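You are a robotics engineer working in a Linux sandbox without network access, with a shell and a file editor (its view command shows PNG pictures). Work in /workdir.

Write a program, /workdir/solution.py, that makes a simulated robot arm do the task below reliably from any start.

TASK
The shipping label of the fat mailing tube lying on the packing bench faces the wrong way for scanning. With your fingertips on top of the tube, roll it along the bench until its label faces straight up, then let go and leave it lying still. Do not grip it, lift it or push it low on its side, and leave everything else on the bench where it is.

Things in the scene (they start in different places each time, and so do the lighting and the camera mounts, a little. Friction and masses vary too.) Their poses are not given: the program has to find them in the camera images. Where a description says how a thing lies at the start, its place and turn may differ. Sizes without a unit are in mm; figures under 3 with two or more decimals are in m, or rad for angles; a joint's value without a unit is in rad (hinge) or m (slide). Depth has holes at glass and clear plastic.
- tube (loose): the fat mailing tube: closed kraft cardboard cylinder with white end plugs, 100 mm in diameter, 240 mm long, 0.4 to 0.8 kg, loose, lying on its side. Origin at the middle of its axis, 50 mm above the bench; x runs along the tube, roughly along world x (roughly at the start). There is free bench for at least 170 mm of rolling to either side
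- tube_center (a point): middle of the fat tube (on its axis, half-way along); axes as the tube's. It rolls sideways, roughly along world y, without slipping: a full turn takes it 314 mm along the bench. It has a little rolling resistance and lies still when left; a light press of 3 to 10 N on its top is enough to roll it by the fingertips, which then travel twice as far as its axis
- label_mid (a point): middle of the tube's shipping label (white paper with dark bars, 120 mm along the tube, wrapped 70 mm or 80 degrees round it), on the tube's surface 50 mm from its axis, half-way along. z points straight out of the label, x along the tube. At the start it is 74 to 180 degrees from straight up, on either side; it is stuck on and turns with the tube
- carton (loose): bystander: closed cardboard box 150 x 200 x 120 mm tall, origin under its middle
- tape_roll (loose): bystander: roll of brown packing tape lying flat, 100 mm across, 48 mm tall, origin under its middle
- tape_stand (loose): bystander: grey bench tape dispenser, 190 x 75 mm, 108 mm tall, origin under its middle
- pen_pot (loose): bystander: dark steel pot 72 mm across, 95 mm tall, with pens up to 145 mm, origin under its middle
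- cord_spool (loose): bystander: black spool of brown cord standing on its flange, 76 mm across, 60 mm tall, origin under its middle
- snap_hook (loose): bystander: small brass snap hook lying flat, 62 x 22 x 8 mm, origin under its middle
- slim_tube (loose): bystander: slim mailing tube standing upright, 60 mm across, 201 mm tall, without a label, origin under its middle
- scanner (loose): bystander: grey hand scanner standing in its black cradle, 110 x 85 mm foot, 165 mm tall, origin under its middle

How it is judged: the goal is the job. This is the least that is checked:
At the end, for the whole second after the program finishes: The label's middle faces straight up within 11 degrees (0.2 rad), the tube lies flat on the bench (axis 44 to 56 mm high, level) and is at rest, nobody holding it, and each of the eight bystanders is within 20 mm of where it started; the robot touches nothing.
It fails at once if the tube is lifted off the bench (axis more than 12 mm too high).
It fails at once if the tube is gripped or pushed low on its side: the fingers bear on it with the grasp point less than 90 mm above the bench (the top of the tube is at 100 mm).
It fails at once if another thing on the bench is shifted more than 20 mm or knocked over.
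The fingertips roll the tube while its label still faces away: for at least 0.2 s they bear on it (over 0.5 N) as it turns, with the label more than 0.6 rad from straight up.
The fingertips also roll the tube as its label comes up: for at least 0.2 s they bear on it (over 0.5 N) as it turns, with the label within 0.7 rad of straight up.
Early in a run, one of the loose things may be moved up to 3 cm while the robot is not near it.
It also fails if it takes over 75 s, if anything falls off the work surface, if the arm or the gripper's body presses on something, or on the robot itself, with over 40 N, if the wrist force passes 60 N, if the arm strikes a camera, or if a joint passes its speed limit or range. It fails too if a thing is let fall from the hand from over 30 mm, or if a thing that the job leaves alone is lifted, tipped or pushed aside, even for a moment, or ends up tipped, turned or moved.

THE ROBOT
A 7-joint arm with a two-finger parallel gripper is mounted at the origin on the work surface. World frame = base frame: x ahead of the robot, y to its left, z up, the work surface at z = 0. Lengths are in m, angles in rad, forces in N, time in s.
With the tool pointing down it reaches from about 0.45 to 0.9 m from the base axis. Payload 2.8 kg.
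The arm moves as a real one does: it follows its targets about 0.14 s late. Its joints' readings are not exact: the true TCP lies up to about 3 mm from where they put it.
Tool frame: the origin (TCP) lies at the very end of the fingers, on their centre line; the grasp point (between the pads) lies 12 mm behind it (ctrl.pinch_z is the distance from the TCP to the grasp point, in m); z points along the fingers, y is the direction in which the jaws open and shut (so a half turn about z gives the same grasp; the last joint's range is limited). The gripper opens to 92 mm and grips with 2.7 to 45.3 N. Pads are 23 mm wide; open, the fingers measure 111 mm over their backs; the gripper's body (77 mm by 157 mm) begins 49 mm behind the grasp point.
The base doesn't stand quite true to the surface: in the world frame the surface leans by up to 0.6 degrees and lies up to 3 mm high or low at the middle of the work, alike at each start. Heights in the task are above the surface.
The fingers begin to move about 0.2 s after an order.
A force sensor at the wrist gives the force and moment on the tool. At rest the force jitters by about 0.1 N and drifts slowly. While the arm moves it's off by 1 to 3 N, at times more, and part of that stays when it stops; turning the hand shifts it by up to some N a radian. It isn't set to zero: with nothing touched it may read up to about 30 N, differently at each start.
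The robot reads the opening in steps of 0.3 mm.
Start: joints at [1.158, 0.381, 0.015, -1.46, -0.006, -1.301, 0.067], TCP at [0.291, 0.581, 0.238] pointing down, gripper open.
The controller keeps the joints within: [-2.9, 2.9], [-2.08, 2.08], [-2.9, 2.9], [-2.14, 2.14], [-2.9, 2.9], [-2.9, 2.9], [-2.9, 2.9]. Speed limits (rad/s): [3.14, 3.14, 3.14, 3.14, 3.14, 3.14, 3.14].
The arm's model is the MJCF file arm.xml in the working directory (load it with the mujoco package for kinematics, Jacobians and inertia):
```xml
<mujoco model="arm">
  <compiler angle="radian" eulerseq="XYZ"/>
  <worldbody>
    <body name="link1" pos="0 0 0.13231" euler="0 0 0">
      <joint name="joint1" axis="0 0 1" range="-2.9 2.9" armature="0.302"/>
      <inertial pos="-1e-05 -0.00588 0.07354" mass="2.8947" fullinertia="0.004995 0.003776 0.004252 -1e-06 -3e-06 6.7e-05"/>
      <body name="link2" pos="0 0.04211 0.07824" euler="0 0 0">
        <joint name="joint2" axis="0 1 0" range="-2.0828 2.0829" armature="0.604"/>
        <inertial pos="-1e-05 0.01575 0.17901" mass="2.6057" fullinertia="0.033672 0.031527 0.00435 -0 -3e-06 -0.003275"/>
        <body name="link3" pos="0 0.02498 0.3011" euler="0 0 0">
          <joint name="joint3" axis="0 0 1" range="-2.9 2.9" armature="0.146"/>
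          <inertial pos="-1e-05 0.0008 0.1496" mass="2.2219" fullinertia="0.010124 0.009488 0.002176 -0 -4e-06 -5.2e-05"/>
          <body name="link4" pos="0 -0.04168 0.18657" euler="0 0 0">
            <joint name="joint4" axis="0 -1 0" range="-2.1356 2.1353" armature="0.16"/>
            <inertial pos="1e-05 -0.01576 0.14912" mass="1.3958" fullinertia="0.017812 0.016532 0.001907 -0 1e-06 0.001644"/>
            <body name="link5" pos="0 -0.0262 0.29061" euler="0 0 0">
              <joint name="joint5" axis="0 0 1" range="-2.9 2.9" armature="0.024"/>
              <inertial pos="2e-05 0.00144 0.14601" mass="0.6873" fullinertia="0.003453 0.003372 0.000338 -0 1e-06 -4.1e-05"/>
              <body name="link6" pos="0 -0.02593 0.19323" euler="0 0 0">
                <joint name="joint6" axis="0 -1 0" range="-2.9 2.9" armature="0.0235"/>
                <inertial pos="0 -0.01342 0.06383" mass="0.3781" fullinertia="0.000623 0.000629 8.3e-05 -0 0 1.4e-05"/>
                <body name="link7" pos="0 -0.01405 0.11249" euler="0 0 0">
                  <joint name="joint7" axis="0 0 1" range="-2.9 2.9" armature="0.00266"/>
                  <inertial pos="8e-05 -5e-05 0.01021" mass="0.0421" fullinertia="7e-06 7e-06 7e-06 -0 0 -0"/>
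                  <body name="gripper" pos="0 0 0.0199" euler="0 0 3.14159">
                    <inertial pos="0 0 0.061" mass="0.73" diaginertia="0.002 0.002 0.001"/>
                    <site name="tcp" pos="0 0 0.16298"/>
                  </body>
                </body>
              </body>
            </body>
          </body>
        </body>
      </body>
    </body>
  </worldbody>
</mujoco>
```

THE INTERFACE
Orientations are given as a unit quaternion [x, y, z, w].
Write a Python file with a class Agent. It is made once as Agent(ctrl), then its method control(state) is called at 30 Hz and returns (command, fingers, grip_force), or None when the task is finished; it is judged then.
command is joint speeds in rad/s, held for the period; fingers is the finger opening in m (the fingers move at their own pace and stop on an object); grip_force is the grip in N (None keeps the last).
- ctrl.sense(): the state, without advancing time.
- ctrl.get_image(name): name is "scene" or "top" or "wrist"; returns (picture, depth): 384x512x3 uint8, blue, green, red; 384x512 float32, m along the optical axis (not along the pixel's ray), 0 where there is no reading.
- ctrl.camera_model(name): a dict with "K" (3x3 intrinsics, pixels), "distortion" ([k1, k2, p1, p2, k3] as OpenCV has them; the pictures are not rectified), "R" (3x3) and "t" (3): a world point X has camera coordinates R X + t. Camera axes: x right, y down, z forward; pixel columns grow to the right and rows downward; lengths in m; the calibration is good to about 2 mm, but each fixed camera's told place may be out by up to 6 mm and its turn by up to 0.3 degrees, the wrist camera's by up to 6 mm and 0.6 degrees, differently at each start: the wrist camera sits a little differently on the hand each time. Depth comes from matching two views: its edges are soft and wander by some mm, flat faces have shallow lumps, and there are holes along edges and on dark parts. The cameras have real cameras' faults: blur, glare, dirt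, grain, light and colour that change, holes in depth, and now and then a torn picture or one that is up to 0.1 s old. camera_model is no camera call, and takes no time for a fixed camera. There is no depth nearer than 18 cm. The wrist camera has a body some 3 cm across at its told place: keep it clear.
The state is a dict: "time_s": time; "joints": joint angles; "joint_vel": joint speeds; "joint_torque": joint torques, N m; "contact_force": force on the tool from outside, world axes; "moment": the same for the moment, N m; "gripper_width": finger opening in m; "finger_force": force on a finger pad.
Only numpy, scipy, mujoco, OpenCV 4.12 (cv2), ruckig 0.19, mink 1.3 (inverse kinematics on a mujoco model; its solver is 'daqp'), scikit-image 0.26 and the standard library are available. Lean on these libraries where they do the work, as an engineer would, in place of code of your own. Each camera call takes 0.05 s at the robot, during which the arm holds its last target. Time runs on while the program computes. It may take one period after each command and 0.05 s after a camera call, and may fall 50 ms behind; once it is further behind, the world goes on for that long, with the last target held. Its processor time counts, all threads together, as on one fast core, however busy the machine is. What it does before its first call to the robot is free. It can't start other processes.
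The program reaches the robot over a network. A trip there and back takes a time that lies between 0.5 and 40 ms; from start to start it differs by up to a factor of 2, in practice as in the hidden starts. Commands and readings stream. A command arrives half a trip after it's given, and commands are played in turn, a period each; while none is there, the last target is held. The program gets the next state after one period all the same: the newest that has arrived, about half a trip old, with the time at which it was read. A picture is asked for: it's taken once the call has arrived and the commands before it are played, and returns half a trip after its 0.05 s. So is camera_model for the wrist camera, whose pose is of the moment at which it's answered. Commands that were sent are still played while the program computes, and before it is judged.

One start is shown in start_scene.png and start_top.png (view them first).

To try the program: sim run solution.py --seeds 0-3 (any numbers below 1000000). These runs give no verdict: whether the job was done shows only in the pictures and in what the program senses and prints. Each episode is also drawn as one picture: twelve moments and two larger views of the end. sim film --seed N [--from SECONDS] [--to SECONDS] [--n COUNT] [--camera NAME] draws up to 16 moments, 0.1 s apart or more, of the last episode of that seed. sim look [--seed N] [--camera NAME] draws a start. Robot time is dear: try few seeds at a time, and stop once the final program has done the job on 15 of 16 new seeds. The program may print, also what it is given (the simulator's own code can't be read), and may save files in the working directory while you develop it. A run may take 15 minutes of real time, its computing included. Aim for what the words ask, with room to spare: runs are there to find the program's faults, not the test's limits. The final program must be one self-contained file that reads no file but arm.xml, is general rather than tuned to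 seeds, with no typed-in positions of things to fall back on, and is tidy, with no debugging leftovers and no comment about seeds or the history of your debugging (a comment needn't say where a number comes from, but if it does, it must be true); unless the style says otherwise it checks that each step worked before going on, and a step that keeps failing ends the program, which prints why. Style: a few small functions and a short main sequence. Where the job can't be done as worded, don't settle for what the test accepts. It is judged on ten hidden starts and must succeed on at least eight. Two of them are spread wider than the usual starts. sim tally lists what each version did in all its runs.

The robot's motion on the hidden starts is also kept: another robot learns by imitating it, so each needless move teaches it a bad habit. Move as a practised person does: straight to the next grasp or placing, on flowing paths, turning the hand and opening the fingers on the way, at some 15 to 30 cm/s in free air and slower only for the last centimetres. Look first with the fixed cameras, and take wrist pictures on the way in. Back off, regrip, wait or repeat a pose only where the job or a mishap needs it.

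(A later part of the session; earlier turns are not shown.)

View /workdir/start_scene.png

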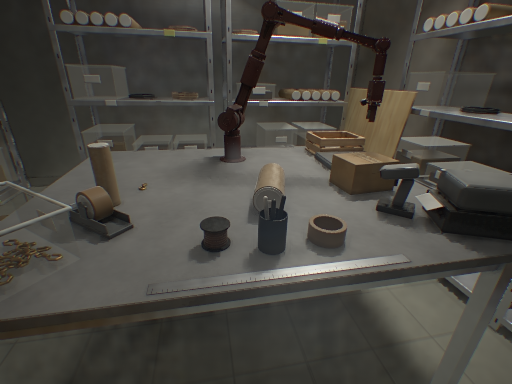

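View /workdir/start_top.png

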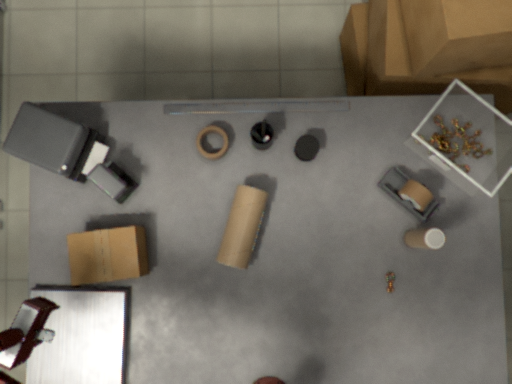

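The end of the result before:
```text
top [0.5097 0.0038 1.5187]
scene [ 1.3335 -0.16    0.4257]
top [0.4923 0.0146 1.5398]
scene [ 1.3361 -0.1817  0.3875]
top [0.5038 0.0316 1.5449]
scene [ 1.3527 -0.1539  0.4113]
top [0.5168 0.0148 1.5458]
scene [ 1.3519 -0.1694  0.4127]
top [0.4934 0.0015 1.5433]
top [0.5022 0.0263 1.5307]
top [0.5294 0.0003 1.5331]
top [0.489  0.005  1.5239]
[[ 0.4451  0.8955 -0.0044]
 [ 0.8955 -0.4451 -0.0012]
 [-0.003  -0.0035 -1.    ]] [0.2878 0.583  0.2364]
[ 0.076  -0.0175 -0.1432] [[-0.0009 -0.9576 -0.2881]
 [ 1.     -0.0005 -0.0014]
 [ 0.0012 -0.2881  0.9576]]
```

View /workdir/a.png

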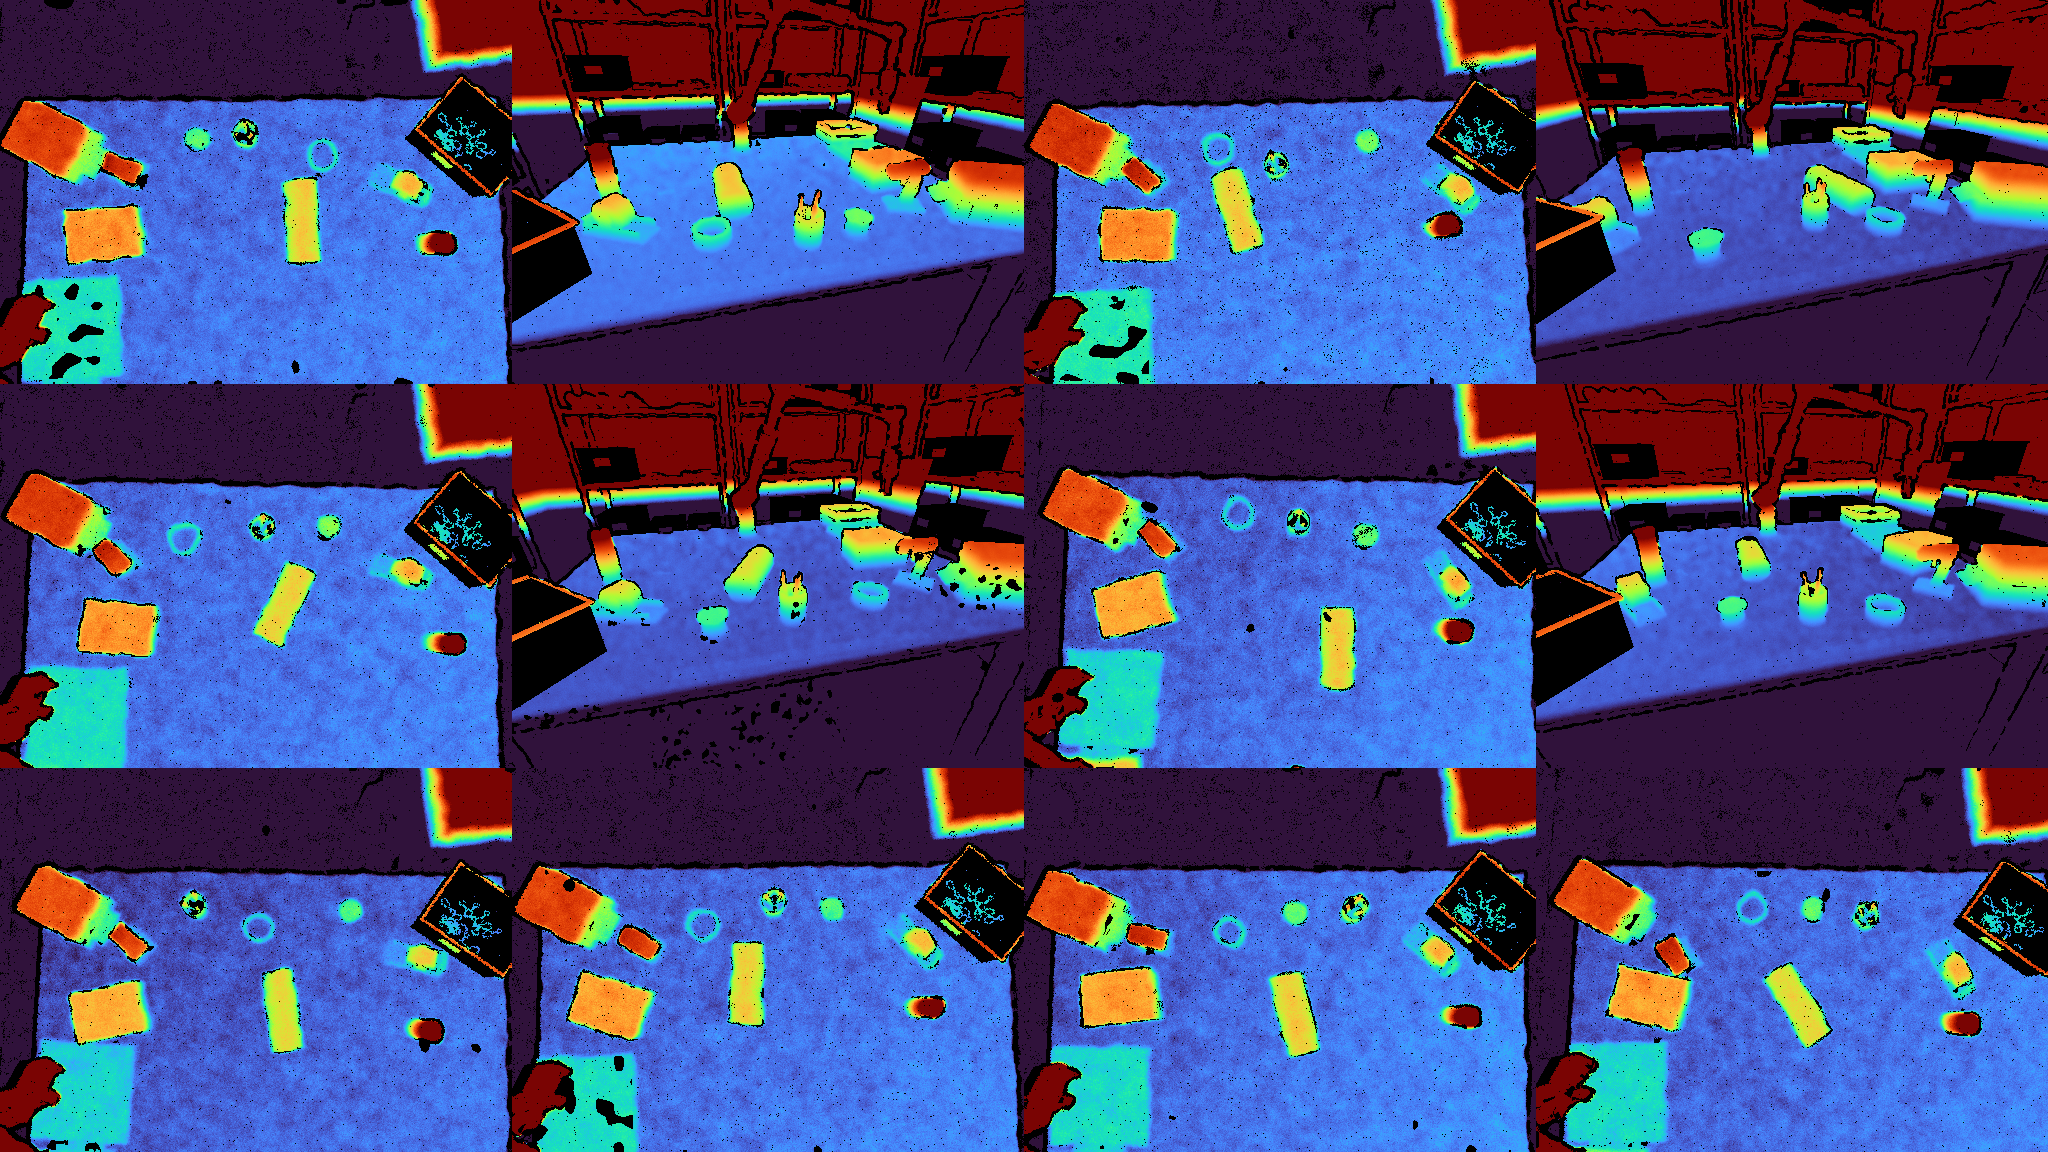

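```bash
cd /workdir; cat > probe.py <<'E'
import pickle,numpy as np,cv2,mujoco,mink
from scipy.spatial.transform import Rotation as Ro
from ruckig import Ruckig,InputParameter,OutputParameter,Result
DT=1/30
def cloud(dep,m):
    uv=np.stack(np.meshgrid(np.arange(512.),np.arange(384.)),-1).reshape(-1,1,2)
    r=cv2.undistortPoints(uv,m['K'],m['distortion']).reshape(384,512,2)
    return (np.dstack([r,np.ones((384,512))])*dep[...,None]-m['t'])@m['R']
def find(dep,m):
    P=cloud(dep,m); mk=((P[...,2]>.07)&(P[...,2]<.125)&(dep>0)).astype('u1')
    n,l=cv2.connectedComponents(mk);best=None
    for i in range(1,n):
        p=P[l==i][:,:2]
        if len(p)<500: continue
        w,v=np.linalg.eigh(np.cov(p.T)); e=np.abs(np.sqrt(12*w)-[.095,.24]).sum()
        if best is None or e<best[0]: best=(e,p.mean(0),np.arctan(v[1,1]/v[0,1]))
    return best[1:]
def rot(yaw,tilt):
    return (Ro.from_euler('z',yaw)*Ro.from_euler('x',-tilt)).as_matrix()@np.array([[0,1,0],[1,0,0],[0,0,-1.]])
class Agent:
    def __init__(s,c):
        s.c=c; s.m=mujoco.MjModel.from_xml_path('arm.xml'); s.cfg=mink.Configuration(s.m); s.d=mujoco.MjData(s.m)
        s.task=mink.FrameTask('tcp','site',1,.3); s.post=mink.PostureTask(s.m,[0,0,.02,0,.02,0,0]);s.post.set_target(np.zeros(7))
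        s.g=s.main(); s.log=[];s.pics=[];s.w=.092;s.ph=''
    def fk(s,q):
        s.d.qpos[:]=q;mujoco.mj_kinematics(s.m,s.d);return s.d.site_xpos[0].copy(),s.d.site_xmat[0].reshape(3,3).copy()
    def control(s,st):
        s.st=st
        try: next(s.g)
        except StopIteration:
            pickle.dump((s.log,s.pics,s.info),open('data/p_%d.pkl'%int(s.info[0][0]*1e4),'wb'));print(s.info);return None
        q=s.cfg.q.copy()
        s.task.set_target(mink.SE3.from_rotation_and_translation(mink.SO3.from_matrix(rot(*s.x[3:])),s.x[:3]))
        for _ in range(3): s.cfg.integrate_inplace(mink.solve_ik(s.cfg,[s.task,s.post],DT,'daqp',1e-6),DT)
        s.log.append((s.ph,st['time_s'],s.x.copy(),s.fk(st['joints'])[0],st['contact_force'],st['moment'],st['joints'],s.cfg.q.copy()))
        return (s.cfg.q-q)/DT,s.w,10
    def go(s,x,v=.25):
        o=Ruckig(5,DT);i=InputParameter(5);u=OutputParameter(5)
        i.current_position=s.x;i.target_position=x;i.max_velocity=[v]*3+[1,1];i.max_acceleration=[.7]*3+[3,3];i.max_jerk=[5]*3+[20,20]
        while True:
            r=o.update(i,u);u.pass_to_input(i);s.x=np.array(u.new_position);yield
            if r!=Result.Working:break
    def wait(s,n):
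        for _ in range(n):yield
    def pic(s,names=('wrist',)):
        for n in names:
            t=s.c.sense()['time_s'];im=s.c.get_image(n);st=s.c.sense();s.pics.append((n,im,s.c.camera_model(n),st,t))
    def main(s):
        s.cfg.update(s.st['joints']);p,R=s.fk(s.st['joints']);s.x=np.r_[p,np.arctan2(-R[0,0],R[1,0]),0]
        s.pic(('top','scene'));c,yaw=find(s.pics[0][1][1],s.pics[0][2]);s.info=(c,yaw)
        n=np.array([-np.sin(yaw),np.cos(yaw)])
        s.ph='a'
        yield from s.go(np.r_[c+.22*n,.19,yaw,.35]);yield from s.wait(10);s.pic()
        yield from s.go(np.r_[c+.17*n,.18,yaw,0]);yield from s.wait(10);s.pic()
        s.w=0
        yield from s.go(np.r_[c,.15,yaw,0]);yield from s.wait(15);s.pic(('wrist','top'))
        yield from s.go(np.r_[c,.115,yaw,0]);yield from s.wait(10)
        f0=np.mean([l[4] for l in s.log[-5:]],0);s.ph='press'
        while s.st['contact_force'][2]-f0[2]<5 and s.x[2]>.08: s.x[2]-=.004*DT;yield
        s.ph='hold';yield from s.wait(20)
        s.ph='roll';d=0
        while d<.09:
            d+=.015*DT;s.x[:2]+=n*.015*DT
            th=max(d-.02,0)/.1
            s.x[2]+=DT*(-.015*np.tan(th/2)+.0006*(s.st['contact_force'][2]-f0[2]-5));yield
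            if s.st['contact_force'][2]-f0[2]>25:break
        s.ph='hold2';yield from s.wait(15)
        s.ph='up';yield from s.go(s.x+np.r_[n*.003,.01,0,0],.02)
        yield from s.go(np.r_[s.x[:2],.15,yaw,0]);yield from s.wait(15);s.pic()
        yield from s.go(np.r_[c+.01*n,.15,yaw,0]);yield from s.wait(15);s.pic(('wrist','top','scene'))
E
sim run probe.py --seeds 4-5; ls data pics
```

```text
seed 4: ran (21.86 s)
  peaks (forces smoothed over 0.04 s; joint_speed as a share of its limit): {'wrist_N': 10.93, 'joint_speed': 0.26}
  printed:
    (array([ 0.49066219, -0.03313338]), np.float64(0.12661755953320517))
seed 5: ran (21.8 s)
  peaks (forces smoothed over 0.04 s; joint_speed as a share of its limit): {'wrist_N': 8.69, 'joint_speed': 0.24}
  printed:
    (array([0.55998814, 0.09597624]), np.float64(-0.035917887936999696))
seed 4 drawn, picture: /workdir/pics/film_10_4.png
seed 5 drawn, picture: /workdir/pics/film_10_5.png
2 run
data:
p_4906.pkl
p_5599.pkl
s0.pkl
s1.pkl
s2.pkl
s3.pkl
s4.pkl
s5.pkl
s6.pkl
s7.pkl

pics:
film_10_4.png
film_10_5.png
look_1.png
look_2.png
look_3.png
look_4.png
look_5.png
look_6.png
look_7.png
look_8.png
look_9.png
```

```bash
cd /workdir; python -c "import matplotlib" ; cat > v3.py <<'E'
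import pickle,cv2,numpy as np
np.set_printoptions(precision=2,suppress=True,linewidth=200)
rows=[]
for f in ('4906','5599'):
    log,pics,(c,yaw)=pickle.load(open(f'data/p_{f}.pkl','rb'))
    n=np.array([-np.sin(yaw),np.cos(yaw),0]);c=np.r_[c,0]
    W=[p for p in pics if p[0]=='wrist'];print([(p[3]['time_s']-p[4]) for p in pics])
    rows.append(np.hstack([p[1][0] for p in W[:4]]))
    rows.append(np.hstack([cv2.applyColorMap(np.clip(p[1][1]/.6*255,0,255).astype('u1'),cv2.COLORMAP_TURBO) for p in W[:4]]))
    i0=[l[0] for l in log].index('press');f0=np.mean([l[4] for l in log[i0-5:i0]],0)
    for k,l in enumerate(log):
        if k%5==0 and k>i0+60 and k<i0+420: print(l[0],'%.2f'%l[1],1e3*np.array([(l[2][:3]-c)@n,l[2][2],(l[3]-c)@n,l[3][2]]),np.array([(l[4]-f0)@n,(l[4]-f0)[2]]))
cv2.imwrite('a.png',np.vstack(rows))
E
python v3.py
```

View /workdir/a.png

View /workdir/pics/film_10_5.png

```text
[0.05, 0.05, 0.058399999999999785, 0.04999999999999982, 0.05000000000000071, 0.05830000000000002, 0.05000000000000071, 0.05000000000000071, 0.05000000000000071, 0.05829999999999913]
press 8.65 [  0.   106.73  -2.75 108.93] [ 0.13 -0.04]
press 8.82 [  0.   106.07  -2.74 108.26] [ 0.07 -0.05]
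press 8.98 [  0.   105.4   -2.74 107.6 ] [ 0.02 -0.18]
press 9.15 [  0.   104.73  -2.75 106.93] [0.34 0.18]
press 9.32 [  0.   104.07  -2.74 106.27] [ 0.22 -0.04]
press 9.48 [  0.   103.4   -2.75 105.6 ] [-0.06  0.27]
press 9.65 [  0.   102.73  -2.75 104.93] [-0.05  0.26]
press 9.82 [  0.   102.07  -2.81 104.66] [-0.1   3.18]
hold 9.98 [  0.   101.8   -3.2  104.56] [-0.31  6.8 ]
hold 10.15 [  0.   101.8   -4.38 104.59] [0.2  6.18]
hold 10.32 [  0.   101.8   -4.46 104.58] [0.32 6.35]
hold 10.48 [  0.   101.8   -4.45 104.58] [0.15 6.4 ]
roll 10.65 [  1.5  101.88  -4.46 104.58] [0.23 6.28]
roll 10.82 [  4.   102.02  -3.58 104.54] [0.07 7.05]
roll 10.98 [  6.5  102.42  -1.56 104.42] [ 0.49 10.31]
roll 11.15 [  9.   102.92   0.82 104.37] [0.24 8.94]
roll 11.32 [ 11.5  103.18   3.42 104.33] [0.34 6.54]
roll 11.48 [ 14.   103.28   6.42 104.2 ] [0.55 5.43]
roll 11.65 [ 16.5  103.33  10.42 103.94] [0.26 5.59]
roll 11.82 [ 19.   103.06  13.18 103.62] [-0.09  1.45]
roll 11.98 [ 21.5  102.68  15.71 103.7 ] [0.03 0.86]
roll 12.15 [ 24.   102.18  18.28 103.66] [-0.13  0.08]
roll 12.32 [ 26.5  101.62  20.92 103.44] [0.4  0.28]
roll 12.48 [ 29.   101.02  23.45 103.06] [ 0.24 -0.25]
roll 12.65 [ 31.5  100.39  26.19 102.57] [0.24 0.16]
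roll 12.82 [ 34.    99.73  28.75 102.07] [0.17 0.11]
roll 12.98 [ 36.5   99.05  31.31 101.57] [0.1  0.43]
roll 13.15 [ 39.    98.33  33.81 101.08] [-0.04 -0.19]
roll 13.32 [ 41.5   97.59  36.31 100.58] [0.45 0.57]
roll 13.48 [44.   96.81 38.82 99.71] [ 0.21 -0.07]
roll 13.65 [46.5  95.99 41.32 98.57] [ 0.13 -0.14]
roll 13.82 [49.   95.13 43.82 97.56] [-0.13 -0.29]
roll 13.98 [51.5  94.26 46.32 96.65] [0.18 0.53]
roll 14.15 [54.   93.35 48.83 95.75] [0.2  0.14]
roll 14.32 [56.5  92.39 51.33 94.85] [ 0.2  -0.34]
roll 14.48 [59.   91.43 53.95 93.89] [-0.1   0.31]
roll 14.65 [61.5  90.45 56.44 92.92] [0.11 0.16]
roll 14.82 [64.   89.39 58.95 91.93] [-0.27 -0.22]
roll 14.98 [66.5  88.31 61.45 90.88] [ 0.01 -0.04]
roll 15.15 [69.   87.18 63.95 89.79] [-0.02 -0.25]
roll 15.32 [71.5  86.03 66.45 88.66] [-0.03 -0.16]
roll 15.48 [74.   84.87 68.95 87.51] [-0.01  0.12]
roll 15.65 [76.5  83.66 71.46 86.35] [ 0.13 -0.01]
roll 15.82 [79.   82.42 73.96 85.14] [ 0.15 -0.17]
roll 15.98 [81.5  81.14 76.47 83.9 ] [-0.13 -0.11]
roll 16.15 [84.   79.83 78.96 82.62] [-0.06  0.34]
roll 16.32 [86.5  78.47 81.47 81.3 ] [-0.34 -0.16]
roll 16.48 [89.   77.09 83.97 79.95] [0.17 0.38]
hold2 16.65 [90.   76.53 86.44 78.58] [ 0.08 -0.21]
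hold2 16.82 [90.   76.53 87.34 78.09] [0.02 0.18]
hold2 16.98 [90.   76.53 87.4  78.06] [-0.13  0.17]
up 17.15 [90.36 77.28 87.41 78.06] [-0.08 -0.03]
up 17.32 [91.25 80.59 87.79 78.05] [0.21 0.49]
up 17.48 [92.14 83.93 88.52 79.92] [-0.12 -0.17]
up 17.65 [92.98 86.51 89.5  84.36] [-0.14 -0.11]
up 17.82 [93.   88.5  90.27 87.36] [-0.01 -0.  ]
up 17.98 [ 93.   105.43  90.35  91.26] [-0.06 -0.71]
up 18.15 [ 93.   132.35  90.35 108.74] [0.16 0.14]
up 18.32 [ 93.   148.37  90.38 133.92] [-0.28 -0.71]
up 18.48 [ 93.   150.    90.36 148.71] [ 0.28 -0.03]
up 18.65 [ 93.   150.    90.32 151.09] [-0.13  0.06]
up 18.82 [ 93.   150.    90.32 151.25] [0.29 0.02]
up 18.98 [ 92.97 150.    90.19 151.32] [-0.16 -0.17]
up 19.20 [ 86.3  150.    90.2  151.66] [-0.08 -0.08]
up 19.37 [ 61.85 150.    83.85 152.65] [0.17 0.31]
up 19.53 [ 30.47 150.    58.9  152.55] [ 0.3  -0.05]
up 19.70 [ 12.43 150.    27.83 152.49] [-1.03 -0.3 ]
up 19.87 [ 10.   150.     8.18 152.25] [-0.85  0.11]
up 20.03 [ 10.   150.     6.25 151.83] [-0.06  0.07]
up 20.20 [ 10.   150.    10.11 151.63] [1.09 0.32]
up 20.37 [ 10.   150.     7.94 151.61] [0.02 0.06]
[0.05, 0.05829999999999999, 0.04999999999999982, 0.04999999999999982, 0.04999999999999982, 0.058399999999999785, 0.05000000000000071, 0.05000000000000071, 0.05000000000000071, 0.05000000000000071]
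press 8.32 [  0.   106.2   -3.   108.66] [0.01 0.28]
press 8.49 [  0.   105.53  -3.   108.  ] [-0.11 -0.13]
press 8.66 [  0.   104.87  -2.99 107.33] [ 0.04 -0.13]
press 8.82 [  0.   104.2   -2.99 106.66] [-0.17  0.11]
press 8.99 [  0.   103.53  -2.99 105.99] [-0.39  0.27]
press 9.16 [  0.   102.87  -2.99 105.33] [0.16 0.28]
press 9.32 [  0.   102.2   -2.99 104.66] [0.15 0.49]
press 9.49 [  0.   101.53  -2.99 103.99] [-0.17  0.51]
press 9.66 [  0.   100.87  -2.99 103.34] [-0.23  0.74]
press 9.82 [  0.   100.2   -2.97 103.14] [-0.11  3.27]
hold 9.99 [  0.    99.93  -2.91 103.01] [-0.55  6.54]
hold 10.16 [  0.    99.93  -2.09 103.02] [-0.5   6.79]
hold 10.32 [  0.    99.93  -0.74 103.07] [0.13 6.91]
hold 10.49 [  0.    99.93  -0.98 103.06] [-0.22  6.99]
roll 10.66 [  1.5  100.04  -0.84 103.06] [-0.61  6.69]
roll 10.82 [  4.   100.26  -0.18 103.05] [-0.36  7.76]
roll 10.99 [  6.5  100.61   0.45 103.04] [-1.12  8.82]
roll 11.16 [  9.   100.9    3.35 103.16] [-0.13  7.21]
roll 11.32 [ 11.5  101.08   5.75 103.2 ] [-0.28  6.66]
roll 11.49 [ 14.   101.2    8.17 103.23] [0.05 6.  ]
roll 11.66 [ 16.5  101.28  10.64 103.24] [-0.25  5.85]
roll 11.82 [ 19.   101.35  13.14 103.23] [-0.37  5.59]
roll 11.99 [ 21.5  101.37  15.65 103.22] [-0.16  5.28]
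roll 12.16 [ 24.   101.36  18.15 103.21] [-0.43  5.37]
roll 12.32 [ 26.5  101.32  20.65 103.2 ] [-0.08  5.32]
roll 12.49 [ 29.   101.25  23.15 103.18] [-0.16  5.54]
roll 12.66 [ 31.5  101.15  25.67 103.16] [-0.46  5.66]
roll 12.82 [ 34.   101.05  28.16 103.15] [-0.21  5.43]
roll 12.99 [ 36.5  100.92  30.67 103.13] [-0.23  5.76]
roll 13.16 [ 39.   100.77  33.18 103.11] [0.04 5.76]
roll 13.32 [ 41.5  100.63  35.71 103.08] [-0.2   6.15]
roll 13.49 [ 44.   100.53  38.23 103.06] [-0.48  7.  ]
roll 13.66 [ 46.5  100.44  40.77 103.05] [-0.29  7.25]
roll 13.82 [ 49.   100.3   43.29 103.02] [-0.03  7.21]
roll 13.99 [ 51.5  100.18  45.95 102.98] [-0.12  7.77]
roll 14.16 [ 54.   100.01  49.06 102.9 ] [-0.07  7.45]
roll 14.32 [ 56.5   99.77  52.33 102.79] [-0.08  7.16]
roll 14.49 [ 59.    99.52  55.74 102.61] [0.54 7.33]
roll 14.66 [ 61.5   99.26  58.21 102.44] [0.27 7.67]
roll 14.82 [ 64.    98.91  60.78 101.86] [-0.03  4.09]
roll 14.99 [ 66.5   98.38  63.1  100.92] [0.5  5.77]
roll 15.16 [ 69.    97.86  65.59 100.59] [0.35 6.22]
roll 15.32 [ 71.5   97.36  68.15 100.28] [0.47 6.26]
roll 15.49 [74.   96.83 70.72 99.94] [0.55 6.74]
roll 15.66 [76.5  96.3  73.34 99.56] [0.46 6.87]
roll 15.82 [79.   95.77 75.94 99.14] [0.51 7.38]
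roll 15.99 [81.5  95.24 78.56 98.71] [0.74 7.58]
roll 16.16 [84.   94.71 81.16 98.25] [0.79 7.63]
roll 16.32 [86.5  94.12 83.75 97.76] [1.01 7.69]
roll 16.49 [89.   93.52 86.34 97.24] [1.53 7.95]
hold2 16.66 [90.   93.26 88.93 96.67] [1.53 8.12]
hold2 16.82 [90.   93.26 89.92 96.45] [1.53 8.  ]
hold2 16.99 [90.   93.26 90.01 96.44] [1.46 7.97]
up 17.16 [90.36 94.02 90.03 96.44] [1.56 8.29]
up 17.32 [91.25 97.33 90.31 96.59] [1.11 6.21]
up 17.49 [ 92.14 100.67  90.27  97.4 ] [0.21 2.83]
up 17.66 [ 92.98 103.25  88.43  99.43] [-0.38 -0.37]
up 17.82 [ 93.   105.24  87.88 103.14] [-0.18 -0.18]
up 17.99 [ 93.   121.46  88.67 107.79] [-0.33 -0.89]
up 18.16 [ 93.   142.69  89.52 124.49] [-0.31  0.37]
up 18.32 [ 93.   149.94  90.13 144.2 ] [0.19 0.2 ]
up 18.49 [ 93.   150.    90.1  151.22] [-0.25 -0.05]
up 18.66 [ 93.   150.    89.99 151.63] [-0.33 -0.06]
up 18.82 [ 93.   150.    90.02 151.71] [-0.23 -0.22]
up 19.04 [ 92.16 150.    90.03 151.76] [-0.14 -0.09]
up 19.21 [ 78.87 150.    89.83 152.81] [ 0.06 -0.23]
up 19.38 [ 49.13 150.    77.28 153.05] [ 0.78 -0.29]
up 19.54 [ 21.01 150.    46.64 152.38] [ 0.5  -0.62]
up 19.71 [ 10.37 150.    14.54 152.18] [-1.11 -0.48]
up 19.88 [ 10.   150.     6.23 152.  ] [-0.16 -0.13]
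up 20.04 [ 10.   150.     8.02 151.82] [-0.25 -0.05]
Traceback (most recent call last):
  File "<string>", line 1, in <module>
    import matplotlib
ModuleNotFoundError: No module named 'matplotlib'
```

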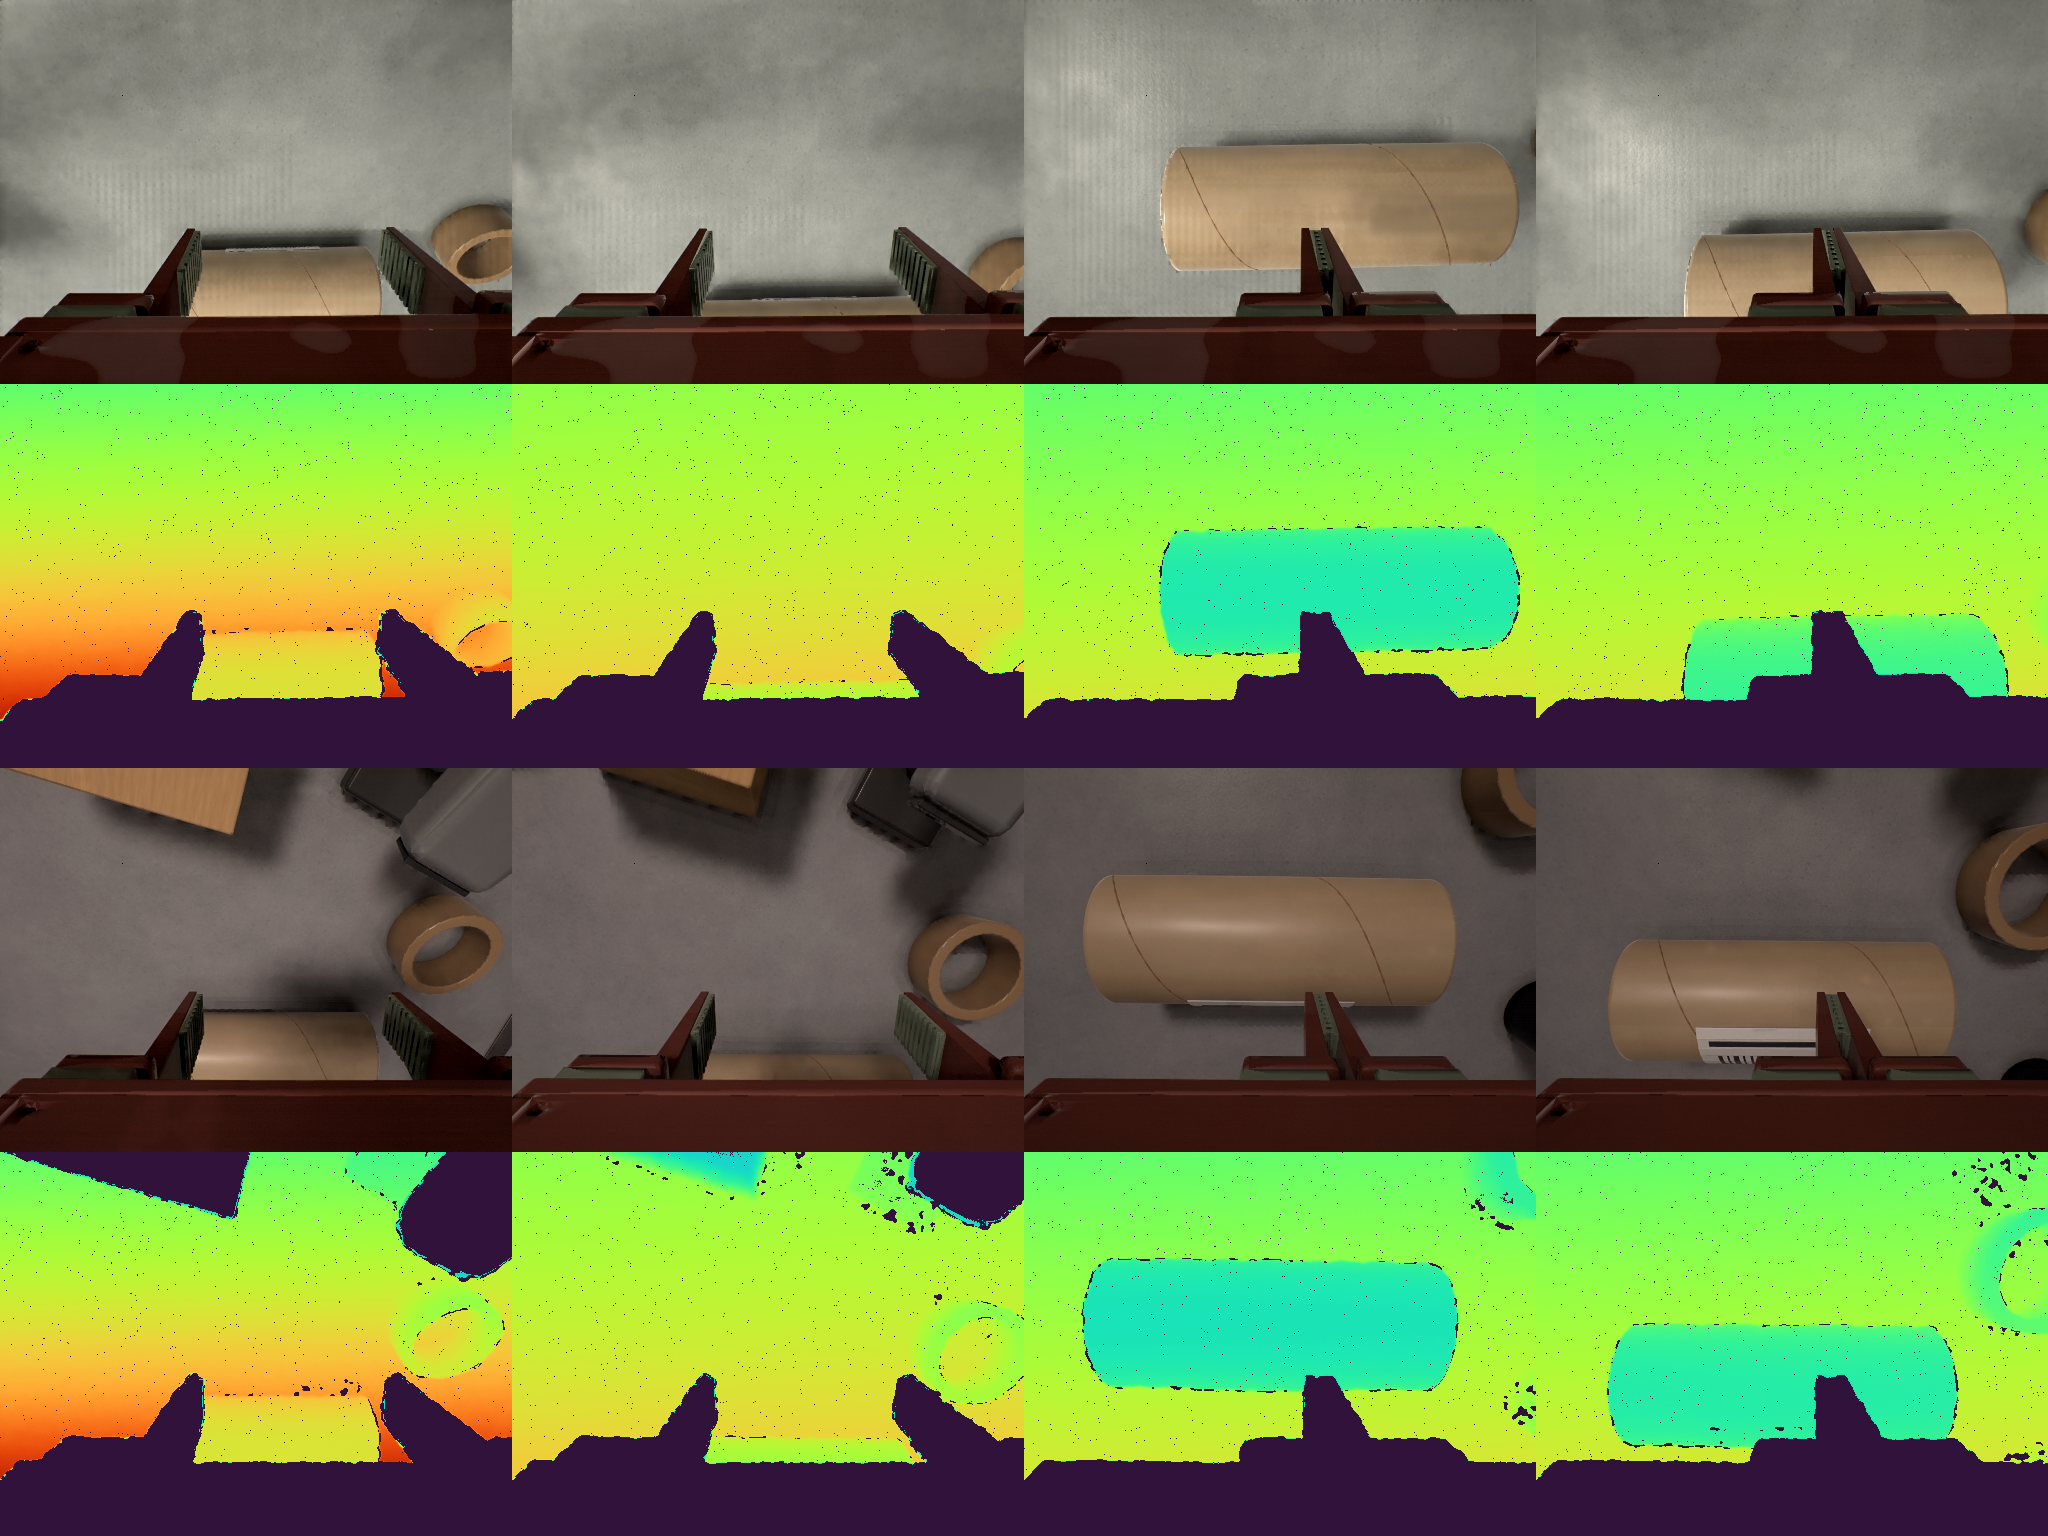

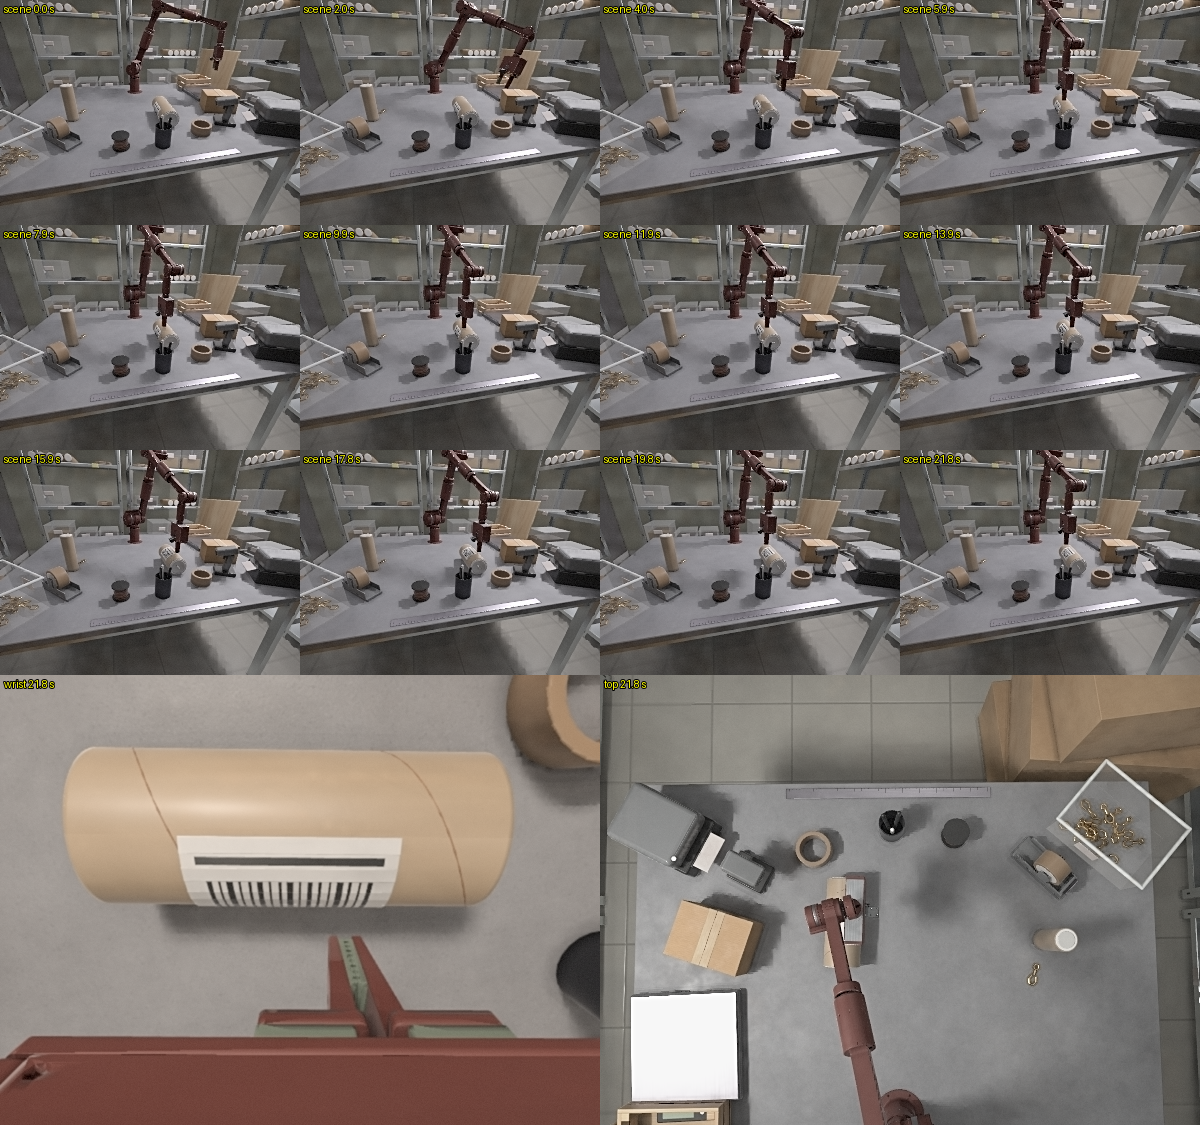

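```bash
cd /workdir; cat > v4.py <<'E'
import pickle,cv2,numpy as np,mujoco
from scipy.optimize import least_squares
from probe import cloud,find
np.set_printoptions(precision=2,suppress=True,linewidth=200)
for f in ('4906','5599'):
    log,pics,(c,yaw)=pickle.load(open(f'data/p_{f}.pkl','rb'))
    n=np.array([-np.sin(yaw),np.cos(yaw),0]);a=np.array([np.cos(yaw),np.sin(yaw),0]);c=np.r_[c,0]
    out=[]
    for nm,(im,dep),m,st,t in pics:
        P=cloud(dep,m)[::2,::2][dep[::2,::2]>0]-c
        Q=np.c_[P@a,P@n,P[:,2]]
        b=Q[(abs(Q[:,0])<.15)&(abs(Q[:,1])<.2)&(Q[:,2]<.015)&(Q[:,2]>-.02)]
        Q=Q[(abs(Q[:,0])<.15)&(abs(Q[:,1]-.02)<.12)&(Q[:,2]>.03)&(Q[:,2]<.12)]
        if len(Q)<50: continue
        r=least_squares(lambda p:np.hypot(Q[:,1]-p[0]-p[2]*Q[:,0],Q[:,2]-p[1])-.05,[np.median(Q[:,1]),.05,0],loss='cauchy',f_scale=.002)
        k=abs(r.fun)<.004
        print(nm,'%.1f'%t,r.x*[1e3,1e3,57.3],'ends',np.percentile(Q[k,0],[.5,99.5])*1e3,'res %.2f'%(np.median(abs(r.fun))*1e3),'bench %.1f'%(np.median(b[:,2])*1e3),len(Q))
    for k,l in enumerate(log):
        if k%4==0 and k<260 and f=='5599': print(l[0],'%.2f'%l[1],1e3*l[2][:3],1e3*(l[3]-l[2][:3]),l[4]-log[0][4],1e3*(l[6]-l[7]))
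E
python v4.py
```

```text
top 0.0 [-1.19 50.91 -0.05] ends [-114.01  120.23] res 2.50 bench 0.7 651
scene 0.1 [-2.49 58.83  1.24] ends [-96.78 130.68] res 2.58 bench 9.9 323
wrist 2.5 [-4.34 48.98  0.35] ends [-82.   124.09] res 0.65 bench -2.3 2748
wrist 3.8 [-12.21  51.68   0.9 ] ends [-79.72 133.31] res 0.66 bench -2.0 727
wrist 5.5 [-11.62  49.11   0.56] ends [-95.31 142.22] res 0.54 bench -1.7 10187
top 5.6 [-11.06  49.56  -1.15] ends [-100.68  137.5 ] res 4.20 bench 0.9 250
wrist 19.0 [ 1.69 49.13  0.39] ends [-96.11 141.78] res 0.52 bench -2.0 4331
wrist 20.4 [ 1.97 48.98  0.55] ends [-95.57 141.25] res 0.56 bench -1.8 10300
top 20.4 [ 2.1  49.32 -1.09] ends [-98.97 140.38] res 3.48 bench 1.5 243
scene 20.5 [-0.76 57.83  1.53] ends [-74.67 148.22] res 2.71 bench 9.6 336
top 0.0 [ 2.34 55.36 -0.47] ends [-112.19  119.69] res 2.80 bench 5.5 683
scene 0.1 [ 0.49 51.14 -0.56] ends [-120.11  120.99] res 1.92 bench 1.5 307
wrist 2.1 [ 3.99 49.24 -1.09] ends [-79.85 120.53] res 0.57 bench -1.4 2777
wrist 3.3 [102.4   60.29  -1.  ] ends [-74.49 122.28] res 1.33 bench -0.0 1286
wrist 5.1 [15.49 50.97 -1.06] ends [-140.41   95.4 ] res 0.49 bench 0.6 11713
top 5.1 [13.46 60.31 -1.46] ends [-140.48   87.73] res 2.63 bench 5.4 189
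wrist 18.9 [56.53 50.93 -1.1 ] ends [-140.36   95.87] res 0.53 bench -0.0 9131
wrist 20.3 [56.77 51.05 -0.98] ends [-139.79   96.27] res 0.56 bench 0.8 12869
top 20.4 [50.05 57.37 -1.48] ends [-141.73   94.84] res 3.89 bench 5.8 126
scene 20.4 [51.59 51.06 -0.24] ends [-129.44   94.7 ] res 2.12 bench 1.8 328
a 0.00 [287.8  582.94 236.39] [-0.03  0.03  0.03] [0. 0. 0.] [-14.7   -1.09  17.69  -0.24  -3.09  -3.58   2.67]
a 0.24 [291.61 579.13 233.66] [-3.01  2.77  3.28] [ 0.1  -0.47  0.25] [-0.18 -7.58  8.47 -3.07 -3.64  6.76 23.41]
a 0.38 [306.86 563.89 229.41] [-14.7   15.33   7.07] [-0.42  0.59  0.72] [ 29.14 -13.44   2.    -2.88  -0.97  27.62  71.65]
a 0.51 [334.18 537.02 225.17] [-30.09  30.01   7.39] [-0.75  0.77 -0.39] [ 57.33  -8.99   3.15   5.75   6.73  29.31 106.25]
a 0.64 [367.29 505.95 220.92] [-38.13  39.07   9.08] [-0.31  0.41 -0.3 ] [ 71.38 -11.09   5.57   8.49  14.86  27.75 122.42]
a 0.78 [400.63 474.81 216.68] [-39.07  40.49   9.47] [-0.23  0.36 -1.24] [ 71.16 -16.8    7.48   3.03  21.45  25.5  124.45]
a 0.91 [433.96 443.68 212.43] [-39.35  39.81   8.68] [-0.07  0.97 -0.66] [ 67.45 -22.62  10.02  -5.46  27.3   22.48 122.45]
a 1.04 [467.29 412.54 208.18] [-40.02  38.78   7.42] [-1.02  1.18  0.73] [ 63.24 -27.82  12.94 -14.53  32.19  18.47 119.07]
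a 1.18 [500.63 381.41 203.94] [-40.05  38.74   7.39] [-0.37  0.96  1.32] [ 58.98 -32.74  16.01 -20.57  35.78  13.82 115.23]
a 1.31 [532.76 350.87 199.69] [-38.91  38.18   7.38] [-1.24  1.91 -0.73] [ 53.17 -36.04  18.94 -24.46  37.92   8.41 109.35]
a 1.44 [555.86 327.87 195.45] [-29.42  29.83   7.33] [ 0.52 -0.14 -0.32] [ 32.36 -33.81  19.98 -20.63  36.97   3.83  90.95]
a 1.57 [566.53 317.19 191.27] [-14.26  13.59   7.34] [ 0.39  0.11 -0.64] [  4.12 -26.74  15.67 -11.56  30.02   1.56  56.61]
a 1.71 [567.89 315.83 190.  ] [-2.57  1.49  4.34] [-0.26 -0.23 -0.71] [ -4.16 -11.47   4.6   -3.02  10.49   0.48  15.76]
a 1.84 [567.89 315.83 190.  ] [ 1.14 -2.3   2.46] [-0.1   0.43 -0.53] [-4.16 -4.39 -0.2  -0.54  0.87  0.37  1.37]
a 1.98 [567.89 315.83 190.  ] [ 2.01 -3.19  2.52] [-0.31  0.34 -0.15] [-3.83 -3.36 -1.59  0.13 -1.62  0.14 -1.07]
a 2.16 [567.79 315.59 189.76] [ 1.98 -2.67  2.79] [-0.21  0.62 -0.45] [-2.05 -2.37 -2.33  1.57 -2.81 -1.4  -1.  ]
a 2.29 [567.49 309.73 188.01] [2.44 3.48 4.44] [-0.5   0.74  0.02] [ 15.34  15.26  -9.27  24.93 -13.69 -25.98   9.33]
a 2.42 [567.19 298.6  186.23] [ 1.31 13.07  3.19] [-1.08  0.07 -0.87] [ 55.03  48.14 -25.39  57.48 -41.54 -66.17  33.43]
a 2.56 [566.9  287.29 184.44] [ 1.69 13.28  3.22] [ 0.37 -0.09 -0.61] [ 83.32  63.37 -39.57  73.13 -72.38 -92.25  60.73]
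a 2.69 [566.6  275.98 182.65] [ 2.09 12.4   3.59] [-0.18  0.19  0.23] [ 87.52  55.1  -40.15  67.75 -80.12 -84.18  73.35]
a 2.83 [566.3  267.17 180.86] [3.42 6.85 4.1 ] [-0.01 -0.85  0.16] [ 55.27  31.12 -26.64  44.2  -53.54 -50.06  53.32]
a 2.96 [566.09 265.87 180.  ] [ 3.2  -4.78  3.75] [ 0.89 -1.15  0.13] [ 14.91   7.9  -16.23  16.06 -19.98 -21.47  17.22]
a 3.09 [566.09 265.87 180.  ] [ 1.71 -3.82  2.14] [-0.4  -0.95 -0.07] [ 0.56  0.03 -4.6   3.87 -6.62 -6.37  3.38]
a 3.23 [566.09 265.87 180.  ] [-0.08  0.63  1.72] [-0.45  0.1   0.42] [ 2.89 -1.62 -0.61  1.26 -3.12 -1.8  -0.34]
a 3.42 [565.91 265.62 179.75] [ 0.96 -1.46  2.05] [-0.84 -0.34 -0.06] [-0.82 -2.06 -0.7   1.4  -2.99 -1.84 -0.58]
a 3.55 [565.18 259.38 176.38] [2.33 2.92 5.14] [-0.12 -0.74 -0.05] [ 4.32  0.8  -0.73 12.37 -2.95 -9.12  7.07]
a 3.68 [564.44 241.02 172.47] [ 2.31 18.51  6.36] [-0.11  0.21 -0.02] [ 26.86   9.55  -0.8   27.34  -2.9  -11.86  25.49]
a 3.82 [563.71 211.32 168.57] [ 2.11 32.39  6.52] [-0.29  0.11 -1.02] [ 48.41  17.85  -1.02  39.19  -2.15 -15.93  46.13]
a 3.95 [562.98 178.01 164.66] [ 2.35 37.53  6.66] [-0.77  0.18  0.34] [ 59.14  19.04  -1.88  40.86  -2.22 -17.34  58.27]
a 4.08 [562.24 144.81 160.75] [ 2.5  37.79  6.8 ] [ 0.69 -0.18  0.17] [ 62.53  15.75  -2.48  36.54  -2.26 -16.45  63.04]
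a 4.22 [561.51 116.71 156.84] [ 2.   32.08  6.85] [ 0.58 -0.2   0.76] [ 55.66   9.78  -2.61  28.61  -2.26 -16.39  57.31]
a 4.35 [560.78 100.53 152.94] [ 1.43 15.45  6.93] [ 0.54 -0.3   0.91] [ 32.76   2.45  -6.29  18.79  -2.35 -16.93  38.06]
a 4.48 [560.05  96.04 150.07] [1.49 1.28 5.89] [-0.51 -0.21 -0.2 ] [  9.68  -2.21  -7.14  10.14  -2.35 -11.48  15.36]
a 4.62 [559.99  95.98 150.  ] [ 0.76 -4.33  2.78] [-0.09 -0.45 -0.02] [-1.13 -2.69 -5.61  2.34 -2.35 -3.7   2.67]
a 4.75 [559.99  95.98 150.  ] [ 0.4  -0.38  1.92] [-0.43  0.16  0.21] [ 0.78 -2.8  -0.57  0.54 -2.27 -0.59 -0.47]
a 4.88 [559.99  95.98 150.  ] [ 0.32 -0.96  1.81] [-0.73  0.23 -0.32] [-0.62 -2.85 -0.11  0.25 -2.29 -0.77 -1.15]
a 5.02 [559.99  95.98 150.  ] [ 0.58 -2.11  1.8 ] [-0.05  0.07 -0.15] [-2.43 -2.85 -0.19  0.2  -2.72 -0.5  -0.99]
a 5.26 [559.99  95.98 149.17] [ 0.69 -2.95  2.67] [-0.09 -0.35  0.01] [-2.64 -3.69 -1.47  1.03 -2.73 -1.99 -0.98]
a 5.39 [559.99  95.98 140.37] [ 0.8  -3.18 11.  ] [-0.08  0.14 -0.22] [ -2.64 -12.71  -1.92   8.62  -2.73 -17.35  -0.98]
a 5.53 [559.99  95.98 125.53] [ 1.2  -3.27 19.88] [-0.03 -0.19  0.2 ] [ -2.64 -23.17  -2.24  15.77  -2.75 -32.41  -0.98]
a 5.66 [559.99  95.98 116.07] [ 0.85 -3.34 15.44] [-0.72 -0.55 -0.5 ] [ -2.63 -18.64  -2.25  11.44  -2.73 -25.69  -0.98]
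a 5.79 [559.99  95.98 115.  ] [ 0.49 -3.43  5.58] [-0.15 -0.48  0.05] [-2.64 -7.39 -2.25  2.99 -2.72 -8.1  -0.98]
a 5.92 [559.99  95.98 115.  ] [ 0.72 -3.37  2.42] [-0.34 -0.3  -0.05] [-2.63 -3.57 -2.24  0.55 -2.73 -1.56 -0.98]
a 6.06 [559.99  95.98 115.  ] [ 0.9  -3.35  2.05] [-0.21 -0.14 -0.04] [-2.45 -3.08 -2.4   0.3  -2.9  -0.32 -0.98]
press 6.19 [559.99  95.98 114.73] [ 0.88 -3.2   2.24] [-0.34 -0.42  0.19] [-2.13 -3.29 -2.45  0.46 -2.89 -0.66 -0.89]
press 6.33 [559.99  95.98 114.2 ] [ 0.83 -3.08  2.49] [-0.52 -0.02  0.09] [-1.91 -3.58 -2.45  0.68 -2.89 -1.28 -0.84]
press 6.46 [559.99  95.98 113.67] [ 0.78 -3.05  2.49] [ 0.03 -0.04 -0.13] [-1.82 -3.57 -2.46  0.68 -2.9  -1.42 -0.81]
press 6.59 [559.99  95.98 113.13] [ 0.77 -3.03  2.47] [-0.35 -0.06  0.25] [-1.8  -3.54 -2.45  0.68 -2.9  -1.44 -0.79]
press 6.72 [559.99  95.98 112.6 ] [ 0.76 -3.04  2.46] [-0.52 -0.52  0.16] [-1.8  -3.53 -2.46  0.66 -2.9  -1.45 -0.78]
press 6.86 [559.99  95.98 112.07] [ 0.76 -3.03  2.46] [-0.33 -0.23  0.01] [-1.8  -3.53 -2.45  0.67 -2.89 -1.46 -0.78]
press 6.99 [559.99  95.98 111.53] [ 0.77 -3.03  2.46] [-0.18 -0.1  -0.06] [-1.8  -3.54 -2.46  0.67 -2.89 -1.45 -0.79]
press 7.12 [559.99  95.98 111.  ] [ 0.77 -3.04  2.46] [-0.47 -0.45  0.21] [-1.8  -3.54 -2.46  0.66 -2.9  -1.45 -0.78]
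press 7.26 [559.99  95.98 110.47] [ 0.76 -3.03  2.45] [-0.34 -0.55 -0.11] [-1.8  -3.53 -2.45  0.65 -2.9  -1.45 -0.77]
press 7.39 [559.99  95.98 109.93] [ 0.77 -3.03  2.46] [-0.22 -0.53 -0.36] [-1.79 -3.55 -2.45  0.66 -2.91 -1.45 -0.78]
press 7.53 [559.99  95.98 109.4 ] [ 0.77 -3.04  2.46] [-0.56 -0.45  0.27] [-1.8  -3.54 -2.46  0.66 -2.89 -1.46 -0.79]
press 7.66 [559.99  95.98 108.87] [ 0.77 -3.03  2.46] [-0.32 -0.36  0.08] [-1.8  -3.55 -2.45  0.66 -2.89 -1.45 -0.78]
press 7.79 [559.99  95.98 108.33] [ 0.77 -3.03  2.46] [-0.5  -0.45  0.41] [-1.8  -3.54 -2.45  0.65 -2.9  -1.46 -0.78]
press 7.92 [559.99  95.98 107.8 ] [ 0.78 -3.02  2.46] [-0.24 -0.44 -0.07] [-1.79 -3.55 -2.44  0.65 -2.89 -1.45 -0.78]
press 8.06 [559.99  95.98 107.27] [ 0.78 -3.03  2.46] [-0.28  0.09  0.12] [-1.8  -3.54 -2.46  0.66 -2.9  -1.45 -0.78]
press 8.19 [559.99  95.98 106.73] [ 0.78 -3.03  2.46] [-0.24 -0.42  0.01] [-1.8  -3.55 -2.45  0.65 -2.9  -1.46 -0.78]
press 8.32 [559.99  95.98 106.2 ] [ 0.78 -3.03  2.46] [-0.44 -0.15  0.28] [-1.8  -3.54 -2.45  0.65 -2.9  -1.46 -0.78]
press 8.46 [559.99  95.98 105.67] [ 0.78 -3.03  2.46] [-0.22 -0.16 -0.26] [-1.79 -3.55 -2.46  0.64 -2.9  -1.46 -0.71]
press 8.59 [559.99  95.98 105.13] [ 0.78 -3.03  2.46] [-0.39 -0.03  0.27] [-1.8  -3.56 -2.45  0.64 -2.9  -1.45 -0.7 ]
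press 8.72 [559.99  95.98 104.6 ] [ 0.79 -3.03  2.46] [ 0.02 -0.29 -0.21] [-1.8  -3.55 -2.45  0.64 -2.91 -1.45 -0.7 ]
press 8.86 [559.99  95.98 104.07] [ 0.79 -3.03  2.47] [-0.53 -0.26 -0.08] [-1.8  -3.57 -2.45  0.65 -2.9  -1.45 -0.71]
```

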